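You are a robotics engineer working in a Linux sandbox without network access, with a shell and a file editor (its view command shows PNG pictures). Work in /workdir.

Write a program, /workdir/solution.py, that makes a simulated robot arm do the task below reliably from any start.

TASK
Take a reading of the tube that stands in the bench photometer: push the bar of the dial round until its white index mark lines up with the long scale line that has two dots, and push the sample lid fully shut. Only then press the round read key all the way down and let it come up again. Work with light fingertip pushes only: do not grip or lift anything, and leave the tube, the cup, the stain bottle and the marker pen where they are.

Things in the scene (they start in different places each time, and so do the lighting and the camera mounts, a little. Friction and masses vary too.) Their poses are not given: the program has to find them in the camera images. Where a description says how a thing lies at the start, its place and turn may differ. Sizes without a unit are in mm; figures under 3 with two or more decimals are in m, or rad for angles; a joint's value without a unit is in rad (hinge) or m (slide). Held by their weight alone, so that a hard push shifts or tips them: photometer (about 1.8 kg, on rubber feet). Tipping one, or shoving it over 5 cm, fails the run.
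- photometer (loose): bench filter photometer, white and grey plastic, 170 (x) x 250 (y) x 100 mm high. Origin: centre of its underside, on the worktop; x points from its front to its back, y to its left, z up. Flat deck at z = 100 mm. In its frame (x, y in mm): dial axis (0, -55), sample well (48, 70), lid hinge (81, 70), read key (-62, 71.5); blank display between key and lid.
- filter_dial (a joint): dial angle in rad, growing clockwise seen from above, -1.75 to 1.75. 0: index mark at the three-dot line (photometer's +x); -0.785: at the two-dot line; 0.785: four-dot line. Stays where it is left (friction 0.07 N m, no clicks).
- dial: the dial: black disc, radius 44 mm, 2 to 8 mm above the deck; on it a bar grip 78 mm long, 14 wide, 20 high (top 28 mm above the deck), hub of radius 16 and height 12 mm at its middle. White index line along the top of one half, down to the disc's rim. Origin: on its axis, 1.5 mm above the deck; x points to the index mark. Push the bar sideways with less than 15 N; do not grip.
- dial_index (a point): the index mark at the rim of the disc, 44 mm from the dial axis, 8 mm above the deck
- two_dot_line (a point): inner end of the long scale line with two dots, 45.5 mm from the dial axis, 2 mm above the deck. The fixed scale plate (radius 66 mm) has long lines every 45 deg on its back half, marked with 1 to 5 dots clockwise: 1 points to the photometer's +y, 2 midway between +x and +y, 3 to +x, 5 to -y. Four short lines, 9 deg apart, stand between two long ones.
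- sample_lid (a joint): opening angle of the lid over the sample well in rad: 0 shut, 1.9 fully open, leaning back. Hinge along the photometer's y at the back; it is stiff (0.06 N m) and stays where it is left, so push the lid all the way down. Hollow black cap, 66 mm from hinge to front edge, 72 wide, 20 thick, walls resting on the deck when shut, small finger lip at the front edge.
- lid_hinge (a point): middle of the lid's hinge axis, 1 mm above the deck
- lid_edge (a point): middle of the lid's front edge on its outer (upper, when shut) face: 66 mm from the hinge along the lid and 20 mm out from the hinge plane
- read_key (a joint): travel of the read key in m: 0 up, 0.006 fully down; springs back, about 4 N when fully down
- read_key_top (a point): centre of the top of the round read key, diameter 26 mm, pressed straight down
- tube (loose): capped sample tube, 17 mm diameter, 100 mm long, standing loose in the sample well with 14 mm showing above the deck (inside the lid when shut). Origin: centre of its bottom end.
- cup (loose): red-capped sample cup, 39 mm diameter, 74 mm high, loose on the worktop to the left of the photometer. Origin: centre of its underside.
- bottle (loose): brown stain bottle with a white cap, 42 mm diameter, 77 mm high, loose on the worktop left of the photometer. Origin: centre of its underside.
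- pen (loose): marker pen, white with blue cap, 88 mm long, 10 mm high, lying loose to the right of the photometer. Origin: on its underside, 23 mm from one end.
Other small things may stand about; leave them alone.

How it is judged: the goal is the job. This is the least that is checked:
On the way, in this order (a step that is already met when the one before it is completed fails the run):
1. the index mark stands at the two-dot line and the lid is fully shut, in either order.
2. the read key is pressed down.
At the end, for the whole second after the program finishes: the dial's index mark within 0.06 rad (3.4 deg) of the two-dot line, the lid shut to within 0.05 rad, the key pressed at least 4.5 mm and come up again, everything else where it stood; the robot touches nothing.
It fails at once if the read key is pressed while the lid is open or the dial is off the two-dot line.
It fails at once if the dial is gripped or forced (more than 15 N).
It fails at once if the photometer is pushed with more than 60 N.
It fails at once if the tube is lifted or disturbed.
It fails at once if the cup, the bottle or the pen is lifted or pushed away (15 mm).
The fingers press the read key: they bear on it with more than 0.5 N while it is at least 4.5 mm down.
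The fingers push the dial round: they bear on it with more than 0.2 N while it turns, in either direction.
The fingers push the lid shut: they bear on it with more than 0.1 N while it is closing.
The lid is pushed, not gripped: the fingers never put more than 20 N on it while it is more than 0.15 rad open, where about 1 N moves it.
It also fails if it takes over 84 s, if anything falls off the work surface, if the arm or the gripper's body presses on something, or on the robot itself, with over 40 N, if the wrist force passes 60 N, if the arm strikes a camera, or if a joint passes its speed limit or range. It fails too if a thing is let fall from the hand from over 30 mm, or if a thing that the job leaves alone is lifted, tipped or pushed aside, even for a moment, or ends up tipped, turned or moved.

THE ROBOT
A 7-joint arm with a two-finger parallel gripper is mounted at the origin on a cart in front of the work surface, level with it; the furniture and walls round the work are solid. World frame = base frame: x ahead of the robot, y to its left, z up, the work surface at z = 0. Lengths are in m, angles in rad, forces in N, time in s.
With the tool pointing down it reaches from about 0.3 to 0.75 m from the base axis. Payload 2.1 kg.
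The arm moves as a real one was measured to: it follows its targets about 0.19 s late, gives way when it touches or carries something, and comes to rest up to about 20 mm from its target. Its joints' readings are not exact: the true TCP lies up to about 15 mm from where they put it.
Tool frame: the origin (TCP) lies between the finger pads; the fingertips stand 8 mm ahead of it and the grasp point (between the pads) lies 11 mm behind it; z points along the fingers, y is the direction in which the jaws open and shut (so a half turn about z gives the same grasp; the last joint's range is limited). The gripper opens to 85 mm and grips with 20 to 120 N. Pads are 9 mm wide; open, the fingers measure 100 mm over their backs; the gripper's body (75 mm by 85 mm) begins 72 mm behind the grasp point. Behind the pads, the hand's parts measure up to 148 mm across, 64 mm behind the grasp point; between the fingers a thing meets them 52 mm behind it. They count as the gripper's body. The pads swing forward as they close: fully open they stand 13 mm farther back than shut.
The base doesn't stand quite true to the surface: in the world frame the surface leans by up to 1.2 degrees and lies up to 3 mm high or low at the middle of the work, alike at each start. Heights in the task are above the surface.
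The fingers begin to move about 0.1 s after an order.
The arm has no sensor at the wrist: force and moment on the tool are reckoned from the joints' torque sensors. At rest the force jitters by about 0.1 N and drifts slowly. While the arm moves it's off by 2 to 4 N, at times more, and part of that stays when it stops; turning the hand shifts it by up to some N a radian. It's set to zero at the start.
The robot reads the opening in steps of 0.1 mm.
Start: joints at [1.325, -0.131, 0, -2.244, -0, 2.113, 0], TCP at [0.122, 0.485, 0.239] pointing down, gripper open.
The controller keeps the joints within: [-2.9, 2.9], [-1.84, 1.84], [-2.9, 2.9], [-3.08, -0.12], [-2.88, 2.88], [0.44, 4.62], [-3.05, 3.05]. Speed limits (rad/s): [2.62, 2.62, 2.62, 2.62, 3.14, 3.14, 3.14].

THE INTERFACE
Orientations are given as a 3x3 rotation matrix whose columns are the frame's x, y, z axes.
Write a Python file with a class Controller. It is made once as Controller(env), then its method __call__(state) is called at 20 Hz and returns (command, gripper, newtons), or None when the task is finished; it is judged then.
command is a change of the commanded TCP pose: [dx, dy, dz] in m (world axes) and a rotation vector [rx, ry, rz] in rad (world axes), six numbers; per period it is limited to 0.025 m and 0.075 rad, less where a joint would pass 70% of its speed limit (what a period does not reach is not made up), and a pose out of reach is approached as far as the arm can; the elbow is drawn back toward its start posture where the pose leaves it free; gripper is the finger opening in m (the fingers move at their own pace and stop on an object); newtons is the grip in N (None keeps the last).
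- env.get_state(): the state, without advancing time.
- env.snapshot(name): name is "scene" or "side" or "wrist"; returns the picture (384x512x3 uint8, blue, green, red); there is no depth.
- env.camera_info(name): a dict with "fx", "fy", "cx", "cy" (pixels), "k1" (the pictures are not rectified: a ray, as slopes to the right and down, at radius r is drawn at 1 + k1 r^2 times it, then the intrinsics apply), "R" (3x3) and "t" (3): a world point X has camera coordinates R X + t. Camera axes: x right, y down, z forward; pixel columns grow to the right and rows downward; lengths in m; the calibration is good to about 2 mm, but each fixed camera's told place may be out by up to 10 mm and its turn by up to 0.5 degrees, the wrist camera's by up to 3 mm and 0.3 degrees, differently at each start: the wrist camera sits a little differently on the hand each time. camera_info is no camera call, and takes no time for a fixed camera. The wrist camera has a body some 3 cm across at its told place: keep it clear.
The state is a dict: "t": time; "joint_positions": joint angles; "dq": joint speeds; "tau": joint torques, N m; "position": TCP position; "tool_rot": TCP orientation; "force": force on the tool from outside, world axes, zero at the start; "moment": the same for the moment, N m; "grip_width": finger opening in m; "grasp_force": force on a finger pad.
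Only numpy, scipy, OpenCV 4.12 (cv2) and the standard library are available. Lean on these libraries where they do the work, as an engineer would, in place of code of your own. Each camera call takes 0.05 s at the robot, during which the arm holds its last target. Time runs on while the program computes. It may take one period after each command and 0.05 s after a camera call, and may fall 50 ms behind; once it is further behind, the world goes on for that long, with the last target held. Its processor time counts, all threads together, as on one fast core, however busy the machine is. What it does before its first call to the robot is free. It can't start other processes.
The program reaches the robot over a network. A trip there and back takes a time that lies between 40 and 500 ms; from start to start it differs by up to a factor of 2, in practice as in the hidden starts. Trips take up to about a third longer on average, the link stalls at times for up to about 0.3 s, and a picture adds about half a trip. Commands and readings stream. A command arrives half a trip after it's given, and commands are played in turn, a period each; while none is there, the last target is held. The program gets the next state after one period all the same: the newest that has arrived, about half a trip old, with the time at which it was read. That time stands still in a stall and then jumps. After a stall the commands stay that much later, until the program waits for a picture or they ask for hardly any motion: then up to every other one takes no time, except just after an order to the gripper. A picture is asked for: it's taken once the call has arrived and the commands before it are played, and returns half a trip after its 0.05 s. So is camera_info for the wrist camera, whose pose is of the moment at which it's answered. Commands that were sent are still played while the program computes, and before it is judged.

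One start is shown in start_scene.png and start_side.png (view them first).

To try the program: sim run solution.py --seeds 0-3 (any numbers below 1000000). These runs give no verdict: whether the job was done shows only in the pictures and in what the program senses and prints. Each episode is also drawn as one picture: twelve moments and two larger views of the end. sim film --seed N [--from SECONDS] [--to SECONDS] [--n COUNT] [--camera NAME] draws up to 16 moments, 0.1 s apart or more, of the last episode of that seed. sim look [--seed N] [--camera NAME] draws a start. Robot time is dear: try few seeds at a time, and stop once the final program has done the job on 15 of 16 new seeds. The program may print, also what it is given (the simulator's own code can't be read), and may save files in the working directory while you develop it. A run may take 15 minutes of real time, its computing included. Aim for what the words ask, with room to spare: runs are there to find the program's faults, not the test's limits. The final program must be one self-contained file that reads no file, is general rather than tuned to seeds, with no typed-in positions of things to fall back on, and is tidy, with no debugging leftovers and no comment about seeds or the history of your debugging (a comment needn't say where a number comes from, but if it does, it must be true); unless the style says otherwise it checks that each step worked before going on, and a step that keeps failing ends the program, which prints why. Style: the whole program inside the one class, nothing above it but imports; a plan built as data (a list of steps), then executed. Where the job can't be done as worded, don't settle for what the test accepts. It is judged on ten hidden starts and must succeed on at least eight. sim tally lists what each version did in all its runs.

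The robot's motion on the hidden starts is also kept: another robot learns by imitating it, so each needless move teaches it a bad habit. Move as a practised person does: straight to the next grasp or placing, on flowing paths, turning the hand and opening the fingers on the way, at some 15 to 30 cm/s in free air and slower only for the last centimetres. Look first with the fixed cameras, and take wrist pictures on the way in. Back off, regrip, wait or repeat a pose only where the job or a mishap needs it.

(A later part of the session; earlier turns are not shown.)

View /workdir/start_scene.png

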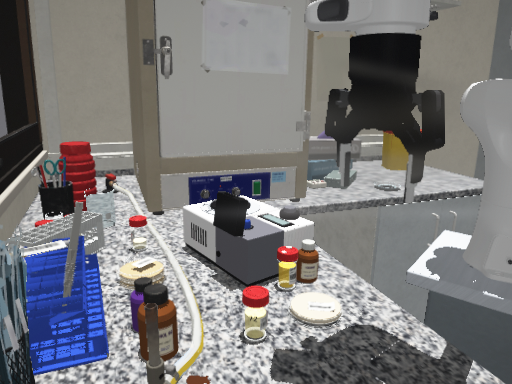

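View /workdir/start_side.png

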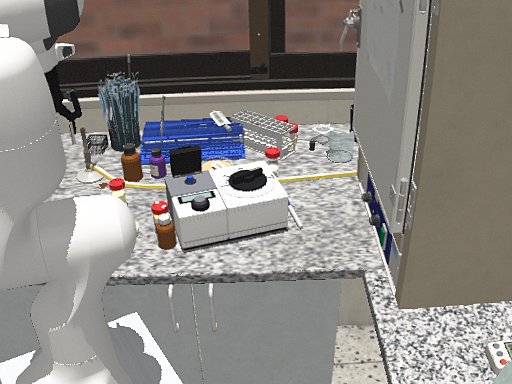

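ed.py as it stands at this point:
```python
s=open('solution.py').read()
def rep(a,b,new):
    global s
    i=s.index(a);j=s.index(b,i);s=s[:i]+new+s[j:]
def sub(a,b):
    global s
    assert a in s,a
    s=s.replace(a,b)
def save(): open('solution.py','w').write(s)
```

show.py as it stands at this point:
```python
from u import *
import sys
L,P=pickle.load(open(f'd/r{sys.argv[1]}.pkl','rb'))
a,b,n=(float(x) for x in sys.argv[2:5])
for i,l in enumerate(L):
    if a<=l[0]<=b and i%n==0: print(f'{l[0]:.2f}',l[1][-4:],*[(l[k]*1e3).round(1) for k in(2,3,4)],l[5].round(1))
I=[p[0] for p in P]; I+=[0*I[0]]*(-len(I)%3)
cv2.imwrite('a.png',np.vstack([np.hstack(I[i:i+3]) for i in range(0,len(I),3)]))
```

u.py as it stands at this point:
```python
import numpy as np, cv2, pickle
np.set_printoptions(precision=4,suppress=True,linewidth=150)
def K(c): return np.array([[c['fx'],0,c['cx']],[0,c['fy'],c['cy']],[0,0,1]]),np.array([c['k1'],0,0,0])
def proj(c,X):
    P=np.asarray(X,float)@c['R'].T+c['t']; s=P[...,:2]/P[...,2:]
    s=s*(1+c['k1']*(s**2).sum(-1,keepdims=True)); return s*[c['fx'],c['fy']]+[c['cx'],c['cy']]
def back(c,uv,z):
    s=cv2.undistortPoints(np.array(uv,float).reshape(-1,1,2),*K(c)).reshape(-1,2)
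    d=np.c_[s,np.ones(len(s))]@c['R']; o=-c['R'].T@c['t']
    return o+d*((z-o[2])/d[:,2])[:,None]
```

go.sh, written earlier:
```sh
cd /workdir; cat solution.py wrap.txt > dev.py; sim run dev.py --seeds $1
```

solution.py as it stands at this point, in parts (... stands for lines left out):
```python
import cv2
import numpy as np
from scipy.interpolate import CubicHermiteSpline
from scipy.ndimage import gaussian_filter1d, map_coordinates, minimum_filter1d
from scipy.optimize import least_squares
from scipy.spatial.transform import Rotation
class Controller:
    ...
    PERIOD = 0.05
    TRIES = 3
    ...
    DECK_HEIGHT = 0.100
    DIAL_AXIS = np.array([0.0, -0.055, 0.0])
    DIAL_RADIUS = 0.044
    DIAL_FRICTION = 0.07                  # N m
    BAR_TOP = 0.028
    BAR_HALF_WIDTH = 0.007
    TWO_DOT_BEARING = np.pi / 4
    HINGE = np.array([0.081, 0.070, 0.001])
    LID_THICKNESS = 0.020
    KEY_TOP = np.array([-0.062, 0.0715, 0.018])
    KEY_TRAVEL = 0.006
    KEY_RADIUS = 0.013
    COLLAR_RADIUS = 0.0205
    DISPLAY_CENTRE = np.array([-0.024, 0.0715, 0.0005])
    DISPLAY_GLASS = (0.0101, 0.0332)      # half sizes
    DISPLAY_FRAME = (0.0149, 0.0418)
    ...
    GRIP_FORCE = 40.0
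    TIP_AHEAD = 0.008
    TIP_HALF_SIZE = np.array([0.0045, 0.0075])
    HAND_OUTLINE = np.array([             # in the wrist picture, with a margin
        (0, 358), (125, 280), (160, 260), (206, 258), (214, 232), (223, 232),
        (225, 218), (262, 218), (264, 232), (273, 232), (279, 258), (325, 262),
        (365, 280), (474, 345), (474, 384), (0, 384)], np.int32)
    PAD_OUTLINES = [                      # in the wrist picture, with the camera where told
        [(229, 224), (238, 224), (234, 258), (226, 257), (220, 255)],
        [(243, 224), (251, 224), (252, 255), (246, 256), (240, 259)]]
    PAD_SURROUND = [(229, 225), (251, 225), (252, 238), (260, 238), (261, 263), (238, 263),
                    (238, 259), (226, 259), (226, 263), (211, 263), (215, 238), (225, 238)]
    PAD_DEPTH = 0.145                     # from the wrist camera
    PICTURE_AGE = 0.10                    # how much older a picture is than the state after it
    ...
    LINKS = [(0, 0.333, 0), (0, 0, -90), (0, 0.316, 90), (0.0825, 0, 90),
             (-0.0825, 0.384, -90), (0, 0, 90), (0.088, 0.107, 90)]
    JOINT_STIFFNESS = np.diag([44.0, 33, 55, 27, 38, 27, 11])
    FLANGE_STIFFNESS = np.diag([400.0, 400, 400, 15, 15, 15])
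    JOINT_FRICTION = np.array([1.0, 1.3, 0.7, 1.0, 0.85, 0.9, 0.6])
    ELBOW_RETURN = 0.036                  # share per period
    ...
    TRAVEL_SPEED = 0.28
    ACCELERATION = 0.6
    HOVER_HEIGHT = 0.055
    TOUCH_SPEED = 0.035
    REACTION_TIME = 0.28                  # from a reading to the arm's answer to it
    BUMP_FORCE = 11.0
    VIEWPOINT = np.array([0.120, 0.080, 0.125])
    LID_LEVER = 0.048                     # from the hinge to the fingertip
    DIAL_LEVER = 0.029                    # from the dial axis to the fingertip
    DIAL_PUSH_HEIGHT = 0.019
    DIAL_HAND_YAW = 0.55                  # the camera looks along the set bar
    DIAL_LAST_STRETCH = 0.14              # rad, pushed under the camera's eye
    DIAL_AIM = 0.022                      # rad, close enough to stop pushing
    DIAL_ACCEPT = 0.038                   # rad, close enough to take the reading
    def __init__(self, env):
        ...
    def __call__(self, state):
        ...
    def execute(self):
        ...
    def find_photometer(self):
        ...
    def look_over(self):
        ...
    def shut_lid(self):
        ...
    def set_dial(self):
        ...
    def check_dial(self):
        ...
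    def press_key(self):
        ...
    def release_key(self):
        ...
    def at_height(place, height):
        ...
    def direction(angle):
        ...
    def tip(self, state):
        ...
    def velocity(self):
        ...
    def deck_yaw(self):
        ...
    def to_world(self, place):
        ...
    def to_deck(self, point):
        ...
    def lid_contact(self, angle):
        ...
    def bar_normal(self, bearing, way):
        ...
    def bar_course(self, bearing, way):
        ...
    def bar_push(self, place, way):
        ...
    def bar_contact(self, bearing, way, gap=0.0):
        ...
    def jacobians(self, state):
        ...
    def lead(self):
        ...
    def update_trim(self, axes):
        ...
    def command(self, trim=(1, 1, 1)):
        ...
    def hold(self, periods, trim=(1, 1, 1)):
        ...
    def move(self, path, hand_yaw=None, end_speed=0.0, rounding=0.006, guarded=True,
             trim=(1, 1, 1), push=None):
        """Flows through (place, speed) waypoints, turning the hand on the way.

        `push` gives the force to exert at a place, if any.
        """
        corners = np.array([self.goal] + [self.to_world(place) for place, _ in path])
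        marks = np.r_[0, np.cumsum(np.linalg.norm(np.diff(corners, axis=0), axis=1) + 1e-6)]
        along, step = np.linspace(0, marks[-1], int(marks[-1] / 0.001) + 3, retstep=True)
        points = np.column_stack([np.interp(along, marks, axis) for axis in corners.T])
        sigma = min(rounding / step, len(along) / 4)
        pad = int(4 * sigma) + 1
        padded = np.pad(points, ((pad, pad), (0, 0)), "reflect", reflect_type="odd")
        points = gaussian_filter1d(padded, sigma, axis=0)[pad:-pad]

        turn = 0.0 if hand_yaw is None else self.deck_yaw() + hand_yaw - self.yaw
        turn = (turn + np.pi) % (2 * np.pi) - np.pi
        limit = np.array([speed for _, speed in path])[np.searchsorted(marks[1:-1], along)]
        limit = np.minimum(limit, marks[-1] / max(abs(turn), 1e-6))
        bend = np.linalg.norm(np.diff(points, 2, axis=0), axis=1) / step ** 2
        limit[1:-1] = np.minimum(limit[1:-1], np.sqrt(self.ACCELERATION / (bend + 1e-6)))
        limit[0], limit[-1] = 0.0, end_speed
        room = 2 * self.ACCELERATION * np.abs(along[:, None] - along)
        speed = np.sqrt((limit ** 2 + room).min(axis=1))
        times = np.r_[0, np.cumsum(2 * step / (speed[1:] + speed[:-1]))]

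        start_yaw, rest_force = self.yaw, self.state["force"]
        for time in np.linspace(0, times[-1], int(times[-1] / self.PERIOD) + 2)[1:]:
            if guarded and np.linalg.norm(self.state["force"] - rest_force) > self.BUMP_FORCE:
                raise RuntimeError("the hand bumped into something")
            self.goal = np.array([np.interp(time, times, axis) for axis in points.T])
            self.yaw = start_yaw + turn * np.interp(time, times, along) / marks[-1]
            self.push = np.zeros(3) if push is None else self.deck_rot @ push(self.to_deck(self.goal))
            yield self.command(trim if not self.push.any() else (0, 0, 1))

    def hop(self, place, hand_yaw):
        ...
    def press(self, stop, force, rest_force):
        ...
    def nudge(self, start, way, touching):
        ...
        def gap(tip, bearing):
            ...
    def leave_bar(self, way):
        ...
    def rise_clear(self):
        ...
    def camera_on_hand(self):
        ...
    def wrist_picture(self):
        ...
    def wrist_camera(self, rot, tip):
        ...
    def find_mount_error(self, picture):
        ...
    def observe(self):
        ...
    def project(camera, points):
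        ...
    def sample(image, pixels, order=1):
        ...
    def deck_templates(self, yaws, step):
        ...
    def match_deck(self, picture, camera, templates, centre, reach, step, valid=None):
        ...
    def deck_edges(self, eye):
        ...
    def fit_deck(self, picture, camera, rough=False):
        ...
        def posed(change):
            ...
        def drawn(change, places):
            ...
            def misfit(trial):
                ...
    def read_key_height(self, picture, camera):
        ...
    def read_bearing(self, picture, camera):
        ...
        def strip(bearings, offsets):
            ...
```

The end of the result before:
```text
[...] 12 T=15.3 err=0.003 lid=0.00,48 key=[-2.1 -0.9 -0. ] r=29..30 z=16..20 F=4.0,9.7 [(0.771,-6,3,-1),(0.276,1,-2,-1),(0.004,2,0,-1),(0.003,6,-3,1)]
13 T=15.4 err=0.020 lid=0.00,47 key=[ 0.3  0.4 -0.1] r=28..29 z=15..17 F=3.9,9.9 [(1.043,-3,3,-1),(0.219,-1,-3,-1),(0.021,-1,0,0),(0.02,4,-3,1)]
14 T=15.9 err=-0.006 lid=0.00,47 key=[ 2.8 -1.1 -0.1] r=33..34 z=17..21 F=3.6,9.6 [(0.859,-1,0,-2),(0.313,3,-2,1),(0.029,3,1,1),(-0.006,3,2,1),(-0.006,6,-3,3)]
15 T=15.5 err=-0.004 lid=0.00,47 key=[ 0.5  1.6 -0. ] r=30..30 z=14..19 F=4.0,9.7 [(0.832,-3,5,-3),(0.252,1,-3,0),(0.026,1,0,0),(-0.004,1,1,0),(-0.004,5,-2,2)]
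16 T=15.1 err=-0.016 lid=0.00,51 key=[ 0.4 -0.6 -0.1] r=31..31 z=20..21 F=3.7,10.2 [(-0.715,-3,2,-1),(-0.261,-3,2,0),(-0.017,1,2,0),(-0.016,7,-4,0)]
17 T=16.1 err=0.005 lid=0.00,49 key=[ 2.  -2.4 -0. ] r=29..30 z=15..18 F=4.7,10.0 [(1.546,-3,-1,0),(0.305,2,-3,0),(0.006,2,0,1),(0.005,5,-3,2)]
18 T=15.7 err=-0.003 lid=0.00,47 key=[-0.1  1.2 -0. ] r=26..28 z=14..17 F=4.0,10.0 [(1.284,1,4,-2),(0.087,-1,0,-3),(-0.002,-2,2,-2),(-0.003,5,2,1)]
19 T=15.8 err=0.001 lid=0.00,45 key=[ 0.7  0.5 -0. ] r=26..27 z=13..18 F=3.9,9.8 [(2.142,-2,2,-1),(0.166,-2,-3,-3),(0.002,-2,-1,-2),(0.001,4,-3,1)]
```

```bash
cd /workdir; python3 - <<'E'
from ed import *
sub('''            self.push = np.zeros(3) if push is None else self.deck_rot @ push(self.to_deck(self.goal))
            yield self.command(trim if not self.push.any() else (0, 0, 1))''','''            wanted = np.zeros(3) if push is None else self.deck_rot @ push(self.to_deck(self.goal))
            self.push = self.push + np.clip(wanted - self.push, -3.0, 3.0)
            yield self.command((0, 0, 1) if wanted.any() else trim)''')
save()
E
bash go.sh 3-6
```

```text
seed 3: ran (17.2 s, 0.38 s of it while the program computed)
  peaks (forces smoothed over 0.04 s; joint_speed as a share of its limit): {'wrist_N': 8.15, 'joint_speed': 0.37}
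  printed:
    0.05 == find the photometer
    0.40 == look it over
      mount [0.  0.5 0. ]
      2.53 deck [517.6 212.9 108.9] [ 0.007 -0.023  1.053] tip [102.3  93.5 111.8] togo (0.788, -164.5)
    2.53 == shut the lid
      press [-1.5 -0.4 -3.2] F [ 1.5 -1.4  6.1]
    5.70 == set the dial
      7.23 deck [517.3 208.9 106.1] [ 0.003 -0.025  1.052] tip [ 26.5 -74.8  55.1] togo (0.781, 4.1)
      8.88 deck [517.8 208.9 106.1] [ 0.007 -0.031  1.055] tip [ 31.2 -53.3  14.7] togo (0.229, 0.5)
      10.16 deck [517.3 209.3 106.3] [ 0.005 -0.031  1.055] tip [ 30.  -48.8  15.1] togo (0.063, 0.0)
      11.21 deck [517.2 209.4 106.1] [ 0.007 -0.031  1.055] tip [ 30.3 -46.8  16.3] togo (0.007, 0.1)
    11.40 == check the dial
      12.98 deck [519.5 211.9 109.8] [ 0.008 -0.027  1.053] tip [-55.8  65.3  46.4] togo (-0.004, -139.7)
    12.98 == press the key
      press [-1.2  0.2  1.1] F [-1.6  0.   6.1]
    14.58 == let the key up
      key 0.0175
    Reading taken.
    log 6 end 15.4417
seed 4: ran (18.07 s, 0.53 s of it while the program computed)
  peaks (forces smoothed over 0.04 s; joint_speed as a share of its limit): {'wrist_N': 9.29, 'joint_speed': 0.4}
  printed:
    0.05 == find the photometer
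    0.42 == look it over
      mount [ 0.  -1.5  0. ]
      2.39 deck [460.5 276.5 106.8] [ 0.021 -0.027  0.881] tip [ 99.3  96.8 112.1] togo (1.844, -172.7)
    2.39 == shut the lid
      press [ 0.2 -1.1 -0.9] F [2.  1.8 8.9]
    5.84 == set the dial
      7.62 deck [459.2 273.7 104.7] [ 0.003 -0.008  0.882] tip [ -9.2 -86.2  56.2] togo None
      9.88 deck [458.2 273.2 104.4] [ 0.003 -0.01   0.883] tip [ 29.5 -53.5  18.4] togo (0.196, 0.5)
      11.41 deck [458.3 273.5 104.6] [ 0.007 -0.011  0.884] tip [ 28.7 -48.9  18.8] togo (0.047, -0.4)
      12.35 deck [458.3 273.4 104.4] [ 0.007 -0.011  0.883] tip [ 28.8 -47.4  19. ] togo (0.003, -0.4)
    12.62 == check the dial
      14.16 deck [459.1 277.1 107.8] [ 0.012 -0.017  0.883] tip [-56.3  67.2  47.3] togo (0.002, -141.7)
    14.16 == press the key
      press [-1.7 -0.7  3.7] F [ 0.4 -2.4  9.2]
    15.61 == let the key up
      key 0.017
    Reading taken.
    log 9 end 16.4583
seed 5: ran (18.62 s, 0.57 s of it while the program computed)
  peaks (forces smoothed over 0.04 s; joint_speed as a share of its limit): {'wrist_N': 9.88, 'joint_speed': 0.36}
  printed:
    0.04 == find the photometer
    0.56 == look it over
      mount [ 1. -3.  0.]
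      2.84 deck [551.9 226.8 107.1] [ 0.008 -0.029  0.955] tip [112.6 103.3 112.3] togo (1.621, -202.5)
    2.84 == shut the lid
      press [ 0.  -3.6 -1.5] F [ 3.7 -3.3  8.4]
    6.13 == set the dial
      7.77 deck [550.  223.6 104.9] [-0.004 -0.002  0.956] tip [ -1.4 -89.9  53.8] togo None
      9.97 deck [549.8 224.6 104.5] [ 0.    -0.002  0.958] tip [ 29.7 -54.5  18.5] togo (0.231, 0.7)
      11.61 deck [549.6 224.7 104.7] [ 0.    -0.001  0.957] tip [ 28.4 -50.1  18.7] togo (0.087, -0.6)
      12.83 deck [549.5 224.8 104.8] [ 0.002 -0.002  0.957] tip [ 27.7 -48.5  18.7] togo (0.014, -0.7)
    13.14 == check the dial
      14.69 deck [551.1 226.7 107.9] [ 0.006 -0.008  0.956] tip [-52.7  66.7  47.9] togo (0.015, -139.3)
    14.69 == press the key
      press [-0.1  1.6  2.1] F [-2.4 -0.5 10.2]
    16.14 == let the key up
      key 0.0165
    Reading taken.
    log 7 end 17.0
seed 6: ran (18.72 s, 0.45 s of it while the program computed)
  peaks (forces smoothed over 0.04 s; joint_speed as a share of its limit): {'wrist_N': 10.49, 'joint_speed': 0.39}
  printed:
    0.05 == find the photometer
    0.48 == look it over
      mount [1. 1. 0.]
      2.88 deck [507.4 284.4 110.3] [ 0.019 -0.031  0.8  ] tip [122.6  94.3 107. ] togo (1.732, -198.8)
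    2.88 == shut the lid
      press [ 0.2 -1.8 -4.2] F [ 0.9 -1.7  7.9]
    5.95 == set the dial
      7.56 deck [505.2 282.1 108.7] [ 0.004 -0.011  0.8  ] tip [ -2.4 -89.1  54.4] togo None
      9.73 deck [505.6 281.8 108.2] [ 0.005 -0.009  0.805] tip [ 26.9 -54.4  18.4] togo (0.165, 0.3)
      11.50 deck [505.6 282.2 108.6] [ 0.003 -0.011  0.805] tip [ 27.3 -50.3  18.3] togo (0.047, -0.3)
      12.57 deck [505.6 282.2 108.4] [ 0.005 -0.009  0.805] tip [ 27.6 -48.4  18.9] togo (-0.006, -0.3)
    12.89 == check the dial
      14.44 deck [506.2 285.2 111.9] [ 0.014 -0.019  0.804] tip [-55.1  70.2  46.7] togo (-0.005, -142.7)
    14.44 == press the key
      press [-1.1  1.8 -0.4] F [-1.5 -0.7 10.3]
    16.14 == let the key up
      key 0.018
    Reading taken.
    log 8 end 16.9917
seed 3 drawn, picture: /workdir/pics/film_10_3.png
seed 4 drawn, picture: /workdir/pics/film_10_4.png
seed 5 drawn, picture: /workdir/pics/film_10_5.png
seed 6 drawn, picture: /workdir/pics/film_10_6.png
4 run
```

```bash
cd /workdir; python3 show.py 9 14.3 16.5 1 | cut -c1-130; python3 show.py 7 9.3 13 1; python3 - <<'E'
from u import *
for k in (6,7,8,9):
    L,P=pickle.load(open(f'd/r{k}.pkl','rb'))
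    print(k,[round((p[5]@[-.062,.0715,0]+p[6])[2]*1e3,1) for p in P],[round((p[5]@[.037,.07,0]+p[6])[2]*1e3,1) for p in P],'key stop',min(l[6][2] for l in L if 'key' in l[1]).round(4),'lid stop',min(l[6][2] for l in L if 'lid' in l[1]).round(4))
E
```

```bash
cd /workdir; sim film --seed 4 --from 14.6 --to 16.4 --n 12 --camera wrist
```

```text
14.31  key [-63.8  70.6  35.2] [-65.8  71.5  48.2] [-0.6 -0.4  4.2] [ 3.  -0.4 -0.4]
14.36  key [-63.3  70.8  31.4] [-65.9  71.5  48.1] [-0.5 -0.5  3.9] [ 3.  -0.9 -0.2]
14.41  key [-62.8  71.1  27.7] [-65.9  71.5  47.8] [-0.5 -0.5  3.6] [ 3.2 -0.8 -0.3]
14.46  key [-62.3  71.3  24.3] [-65.8  71.4  47.2] [-0.4 -0.6  3.4] [ 2.9 -0.7  0.4]
14.50  key [-62.   71.5  22. ] [-65.8  71.4  46.4] [-0.4 -0.7  3.2] [ 2.8 -0.4  0.9]
14.56  key [-62.   71.5  20.2] [-65.4  71.3  44.3] [-0.4 -0.7  3.2] [ 2.2 -0.9  1.8]
14.61  key [-62.   71.5  18.5] [-65.   71.2  41.5] [-0.4 -0.7  3.2] [ 1.6 -1.   2.2]
14.66  key [-62.   71.5  16.7] [-64.6  71.   37.9] [-0.4 -0.7  3.2] [ 2.  -0.5  2. ]
14.71  key [-62.   71.5  15. ] [-64.3  70.9  33.8] [-0.4 -0.7  3.2] [ 1.6 -0.6  1.6]
14.76  key [-62.   71.5  13.3] [-64.   70.9  29.5] [-0.4 -0.7  3.2] [ 1.1 -1.1  1.3]
14.81  key [-62.   71.5  12. ] [-63.8  70.8  25.5] [-0.4 -0.7  3.2] [ 0.8 -1.4  1.8]
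14.86  key [-62.   71.5  12. ] [-63.6  70.8  22.1] [-0.4 -0.7  3.2] [ 1.4 -0.4  1.6]
14.91  key [-62.   71.5  12. ] [-63.6  70.8  19.3] [-0.4 -0.7  3.2] [ 0.1 -0.9  3.1]
14.95  key [-62.   71.5  12. ] [-63.6  70.8  17.7] [-0.4 -0.7  3.2] [-0.4 -1.7  3.5]
15.01  key [-62.   71.5  12. ] [-63.6  70.8  16.3] [-0.4 -0.7  3.2] [-1.  -1.6  4.6]
15.06  key [-62.   71.5  12. ] [-63.6  70.8  15.8] [-0.4 -0.7  3.2] [-2.1 -1.8  8.3]
15.11  key [-62.   71.5  12. ] [-63.6  70.8  15.7] [-0.4 -0.7  3.2] [-2.4 -1.8  8.2]
15.16  key [-62.   71.5  12. ] [-63.6  70.8  15.7] [-0.4 -0.7  3.2] [-2.3 -1.7  8.1]
15.21  key [-62.   71.5  12. ] [-63.6  70.8  15.7] [-0.4 -0.7  3.2] [-2.1 -1.8  8.5]
15.26  key [-62.   71.5  12. ] [-63.6  70.8  15.7] [-0.4 -0.7  3.2] [-1.9 -1.8  8.6]
15.31  key [-62.   71.5  12. ] [-63.6  70.8  15.7] [-0.4 -0.7  3.2] [-1.9 -1.7  8.6]
15.36  key [-62.   71.5  12. ] [-63.6  70.8  15.7] [-0.4 -0.7  3.2] [-1.8 -1.6  8.7]
15.41  key [-62.   71.5  12. ] [-63.6  70.8  15.7] [-0.4 -0.7  3.2] [-1.8 -1.6  8.9]
15.46  key [-62.   71.5  12. ] [-63.7  70.8  15.7] [-0.4 -0.7  3.2] [-1.7 -1.6  8.9]
15.51  key [-62.   71.5  12. ] [-63.7  70.8  15.7] [-0.4 -0.7  3.2] [-1.6 -1.7  9. ]
15.55  key [-62.   71.5  12. ] [-63.7  70.8  15.7] [-0.4 -0.7  3.2] [-1.6 -1.7  9.1]
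15.61 y up [-62.   71.5  12.9] [-63.7  70.8  15.7] [-0.4 -0.7  3.2] [-1.4 -1.7  9.2]
15.65 y up [-62.   71.5  15. ] [-63.7  70.8  15.7] [-0.4 -0.7  3.2] [-1.3 -1.8  9.3]
15.71 y up [-62.   71.5  18.7] [-63.7  70.8  15.6] [-0.4 -0.7  3.2] [-1.3 -1.8  9.4]
15.75 y up [-62.   71.5  23.9] [-63.7  70.8  15.6] [-0.4 -0.7  3.2] [-1.2 -1.7  9.6]
15.81 y up [-62.   71.5  30.7] [-63.7  70.8  15.6] [-0.4 -0.7  3.2] [-1.3 -1.8  9.8]
15.86 y up [-62.   71.5  38.9] [-63.7  70.8  15.7] [-0.4 -0.7  3.2] [-1.2 -1.8  8. ]
15.91 y up [-62.   71.5  48.5] [-63.5  70.8  16. ] [-0.4 -0.7  3.2] [-1.5 -2.   4.6]
15.96 y up [-62.   71.5  58.1] [-63.5  70.8  16.6] [-0.4 -0.7  3.2] [-0.9 -1.6  3.1]
15.98 y up [-62.   71.5  66.3] [-63.6  70.8  17.2] [-0.4 -0.7  3.2] [-0.5 -1.5  1.8]
15.98 y up [-62.   71.5  73.1] [-63.6  70.8  17.2] [-0.4 -0.7  3.2] [-0.5 -1.5  1.8]
16.10 y up [-62.   71.5  78.3] [-63.4  70.8  24.6] [-0.4 -0.7  3.2] [ 0.7 -1.1 -2.2]
16.16 y up [-62.   71.5  82. ] [-63.   70.8  30.9] [-0.4 -0.7  3.2] [-0.1  0.  -1.8]
16.21 y up [-62.   71.5  84.1] [-62.1  70.7  37. ] [-0.4 -0.7  3.2] [ 0.2  0.7 -1.7]
16.25 y up [-62.   71.5  85. ] [-61.5  70.7  42. ] [-0.4 -0.7  3.2] [-0.8  0.3 -2.7]
16.31 y up [-62.   71.5  85. ] [-61.3  70.8  49.4] [-0.4 -0.7  3.2] [-0.4 -0.8 -2.3]
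16.36 y up [-62.   71.5  85. ] [-61.2  70.8  56.2] [-0.4 -0.7  3.2] [-0.2 -0.6 -1.4]
16.41 y up [-62.   71.5  85. ] [-61.1  70.8  63.3] [-0.4 -0.7  3.2] [ 0.4 -0.3 -0.2]
16.46 y up [-61.4  71.4  85. ] [-60.3  70.7  70.1] [-0.4 -0.7  3.2] [ 1.7 -0.9 -0.3]
9.47 dial [ 32.1 -49.5  19. ] [ 26.6 -65.7  16.8] [0.9 0.6 6.9] [-3.5 -5.1  0.3]
9.52 dial [ 32.1 -49.5  19. ] [ 28.  -63.9  17.1] [0.9 0.6 6.9] [-3.5 -5.   0.3]
9.56 dial [ 32.1 -49.5  19. ] [ 29.  -62.6  17.4] [0.9 0.6 6.9] [-3.2 -4.8  0.1]
9.62 dial [ 32.1 -49.5  19. ] [ 30.2 -61.   17.7] [0.9 0.6 6.9] [-2.6 -5.1  0.7]
9.67 dial [ 31.3 -49.9  19.6] [ 30.1 -60.3  18.5] [0.9 0.6 6.9] [-2.1 -5.2  0.3]
10.01 dial [ 31.2 -49.7  19.6] [ 29.3 -53.1  18.7] [0.9 0.6 6.9] [ 0.1 -5.3 -1. ]
10.07 dial [ 31.1 -49.4  19.6] [ 29.3 -53.1  18.7] [0.9 0.6 6.9] [ 0.2 -5.2 -0.9]
10.12 dial [ 31.  -49.2  19.6] [ 29.4 -53.1  18.7] [0.9 0.6 6.9] [ 0.2 -5.3 -0.9]
10.16 dial [ 30.9 -48.9  19.6] [ 29.4 -53.1  18.7] [0.9 0.6 6.9] [ 0.2 -5.3 -1. ]
10.21 dial [ 30.8 -48.7  19.6] [ 29.3 -53.1  18.7] [0.9 0.6 6.9] [ 0.2 -5.3 -0.9]
10.26 dial [ 30.7 -48.5  19.6] [ 29.3 -53.1  18.7] [0.9 0.6 6.9] [ 0.3 -5.3 -1. ]
10.32 dial [ 30.6 -48.2  19.6] [ 29.3 -53.1  18.7] [0.9 0.6 6.9] [ 0.3 -5.5 -1. ]
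10.37 dial [ 30.5 -48.   19.6] [ 29.3 -53.1  18.7] [0.9 0.6 6.9] [ 0.4 -5.6 -1. ]
10.42 dial [ 30.4 -47.8  19.6] [ 29.3 -53.   18.7] [0.9 0.6 6.9] [ 0.5 -5.5 -1.1]
10.47 dial [ 30.3 -47.6  19.6] [ 29.3 -52.9  18.7] [0.9 0.6 6.9] [ 0.7 -5.4 -1. ]
10.50 dial [ 30.2 -47.4  19.6] [ 29.3 -52.8  18.7] [0.9 0.6 6.9] [ 0.9 -5.3 -1.2]
10.57 dial [ 30.1 -47.2  19.6] [ 29.2 -52.7  18.7] [0.9 0.6 6.9] [ 0.8 -5.4 -1.1]
10.62 dial [ 30.  -47.1  19.6] [ 29.2 -52.5  18.7] [0.9 0.6 6.9] [ 0.7 -5.5 -1.2]
10.67 dial [ 29.9 -46.9  19.6] [ 29.1 -52.4  18.8] [0.9 0.6 6.9] [ 0.7 -5.6 -1.2]
10.71 dial [ 29.9 -46.8  19.6] [ 29.1 -52.2  18.8] [0.9 0.6 6.9] [ 0.7 -5.7 -1.1]
10.77 dial [ 29.8 -46.6  19.6] [ 29.1 -52.   18.8] [0.9 0.6 6.9] [ 0.6 -5.7 -0.9]
10.82 dial [ 29.7 -46.5  19.6] [ 29.  -51.9  18.8] [0.9 0.6 6.9] [ 0.8 -5.6 -0.8]
10.86 dial [ 29.6 -46.3  19.6] [ 29.  -51.7  18.8] [0.9 0.6 6.9] [ 0.8 -5.5 -0.7]
10.92 dial [ 29.5 -46.2  19.6] [ 28.9 -51.6  18.8] [0.9 0.6 6.9] [ 0.6 -5.6 -0.6]
10.96 dial [ 29.4 -46.   19.6] [ 28.9 -51.4  18.8] [0.9 0.6 6.9] [ 0.7 -5.7 -0.7]
11.02 dial [ 29.4 -45.8  19.6] [ 28.8 -51.3  18.8] [0.9 0.6 6.9] [ 0.6 -5.6 -0.8]
11.05 dial [ 29.3 -45.7  19.6] [ 28.8 -51.2  18.8] [0.9 0.6 6.9] [ 0.8 -5.8 -0.7]
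11.12 dial [ 29.2 -45.5  19.6] [ 28.7 -51.   18.8] [0.9 0.6 6.9] [ 0.8 -5.9 -0.8]
11.17 dial [ 29.1 -45.4  19.6] [ 28.7 -50.8  18.8] [0.9 0.6 6.9] [ 0.9 -5.8 -0.9]
11.21 dial [ 29.  -45.2  19.6] [ 28.7 -50.7  18.8] [0.9 0.6 6.9] [ 0.8 -6.1 -0.9]
11.25 dial [ 28.9 -45.1  19.6] [ 28.6 -50.6  18.8] [0.9 0.6 6.9] [ 0.8 -6.1 -0.8]
11.31 dial [ 29.8 -45.9  19.6] [ 28.6 -50.4  18.8] [0.9 0.6 6.9] [ 1.  -6.1 -1. ]
11.37 dial [ 29.8 -45.9  19.6] [ 28.5 -50.2  18.8] [0.9 0.6 6.9] [ 1.  -6.1 -1.3]
11.42 dial [ 29.7 -46.1  19.4] [ 28.5 -50.3  18.7] [0.9 0.6 6.9] [ 1.3 -6.  -1.2]
11.74 dial [ 29.6 -45.9  19.4] [ 28.4 -50.   18.7] [0.9 0.6 6.9] [ 1.  -5.8 -1.2]
11.78 dial [ 29.6 -45.8  19.4] [ 28.4 -50.   18.7] [0.9 0.6 6.9] [ 0.8 -5.7 -1.2]
11.84 dial [ 29.5 -45.6  19.4] [ 28.4 -50.   18.7] [0.9 0.6 6.9] [ 0.9 -5.7 -1.2]
11.89 dial [ 29.4 -45.4  19.4] [ 28.4 -50.   18.7] [0.9 0.6 6.9] [ 0.8 -5.7 -1.2]
11.94 dial [ 29.3 -45.3  19.4] [ 28.4 -50.   18.7] [0.9 0.6 6.9] [ 0.9 -5.7 -1.3]
11.99 dial [ 29.2 -45.1  19.4] [ 28.4 -50.   18.7] [0.9 0.6 6.9] [ 0.9 -5.7 -1.2]
12.04 dial [ 29.1 -45.   19.4] [ 28.4 -49.9  18.7] [0.9 0.6 6.9] [ 0.9 -5.7 -1.2]
12.09 dial [ 29.1 -44.8  19.4] [ 28.4 -49.9  18.7] [0.9 0.6 6.9] [ 0.9 -5.8 -1.1]
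12.13 dial [ 29.  -44.7  19.4] [ 28.4 -49.9  18.7] [0.9 0.6 6.9] [ 0.9 -6.  -1.2]
12.19 dial [ 28.9 -44.5  19.4] [ 28.3 -49.8  18.7] [0.9 0.6 6.9] [ 1.1 -5.8 -1.2]
12.24 dial [ 28.8 -44.4  19.4] [ 28.3 -49.7  18.7] [0.9 0.6 6.9] [ 1.  -5.9 -1.1]
12.29 dial [ 28.7 -44.2  19.4] [ 28.2 -49.6  18.7] [0.9 0.6 6.9] [ 0.7 -5.8 -1.1]
12.34 dial [ 28.6 -44.1  19.4] [ 28.2 -49.5  18.7] [0.9 0.6 6.9] [ 0.7 -5.7 -1.3]
12.38 dial [ 28.5 -43.9  19.4] [ 28.1 -49.4  18.7] [0.9 0.6 6.9] [ 0.8 -5.8 -1.2]
12.43 dial [ 28.5 -43.8  19.4] [ 28.1 -49.2  18.7] [0.9 0.6 6.9] [ 0.8 -5.9 -1.4]
12.48 dial [ 28.4 -43.6  19.4] [ 28.  -49.1  18.7] [0.9 0.6 6.9] [ 1.  -5.8 -1.4]
12.54 dial [ 29.2 -44.5  19.4] [ 28.  -48.9  18.7] [0.9 0.6 6.9] [ 0.7 -5.8 -1.4]
12.59 dial [ 29.2 -44.5  19.4] [ 27.9 -48.8  18.7] [0.9 0.6 6.9] [ 0.6 -5.8 -1.1]
12.64 dial [ 29.4 -45.1  19.7] [ 27.8 -48.7  18.7] [0.9 0.6 6.9] [ 0.5 -5.8 -1. ]
12.95 dial [ 29.9 -46.4  20.1] [ 27.7 -48.4  18.8] [0.9 0.6 6.9] [ 0.3 -5.4 -1. ]
13.00 dial [ 30.9 -48.8  20.9] [ 27.7 -48.4  18.8] [0.9 0.6 6.9] [ 0.3 -5.5 -1. ]
6 [np.float64(108.0), np.float64(104.8), np.float64(104.7), np.float64(104.8), np.float64(104.7), np.float64(108.7), np.float64(108.0)] [np.float64(110.3), np.float64(107.3), np.float64(107.7), np.float64(107.9), np.float64(107.7), np.float64(111.4), np.float64(110.4)] key stop 0.1217 lid stop 0.1281
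7 [np.float64(106.0), np.float64(104.5), np.float64(104.4), np.float64(104.7), np.float64(104.8), np.float64(107.8), np.float64(108.4)] [np.float64(108.8), np.float64(104.7), np.float64(104.6), np.float64(104.8), np.float64(105.0), np.float64(108.7), np.float64(109.1)] key stop 0.1219 lid stop 0.1283
8 [np.float64(109.7), np.float64(108.3), np.float64(107.9), np.float64(108.2), np.float64(108.1), np.float64(111.7), np.float64(110.2)] [np.float64(112.8), np.float64(109.4), np.float64(108.9), np.float64(109.2), np.float64(109.1), np.float64(113.5), np.float64(112.1)] key stop 0.1232 lid stop 0.1296
9 [np.float64(106.7), np.float64(104.4), np.float64(103.9), np.float64(104.4), np.float64(104.3), np.float64(107.6), np.float64(107.6)] [np.float64(109.3), np.float64(105.2), np.float64(105.0), np.float64(105.4), np.float64(105.3), np.float64(109.3), np.float64(109.4)] key stop 0.1232 lid stop 0.1294
```

```text
picture: /workdir/pics/part_0_4.png
```

View /workdir/pics/part_0_4.png

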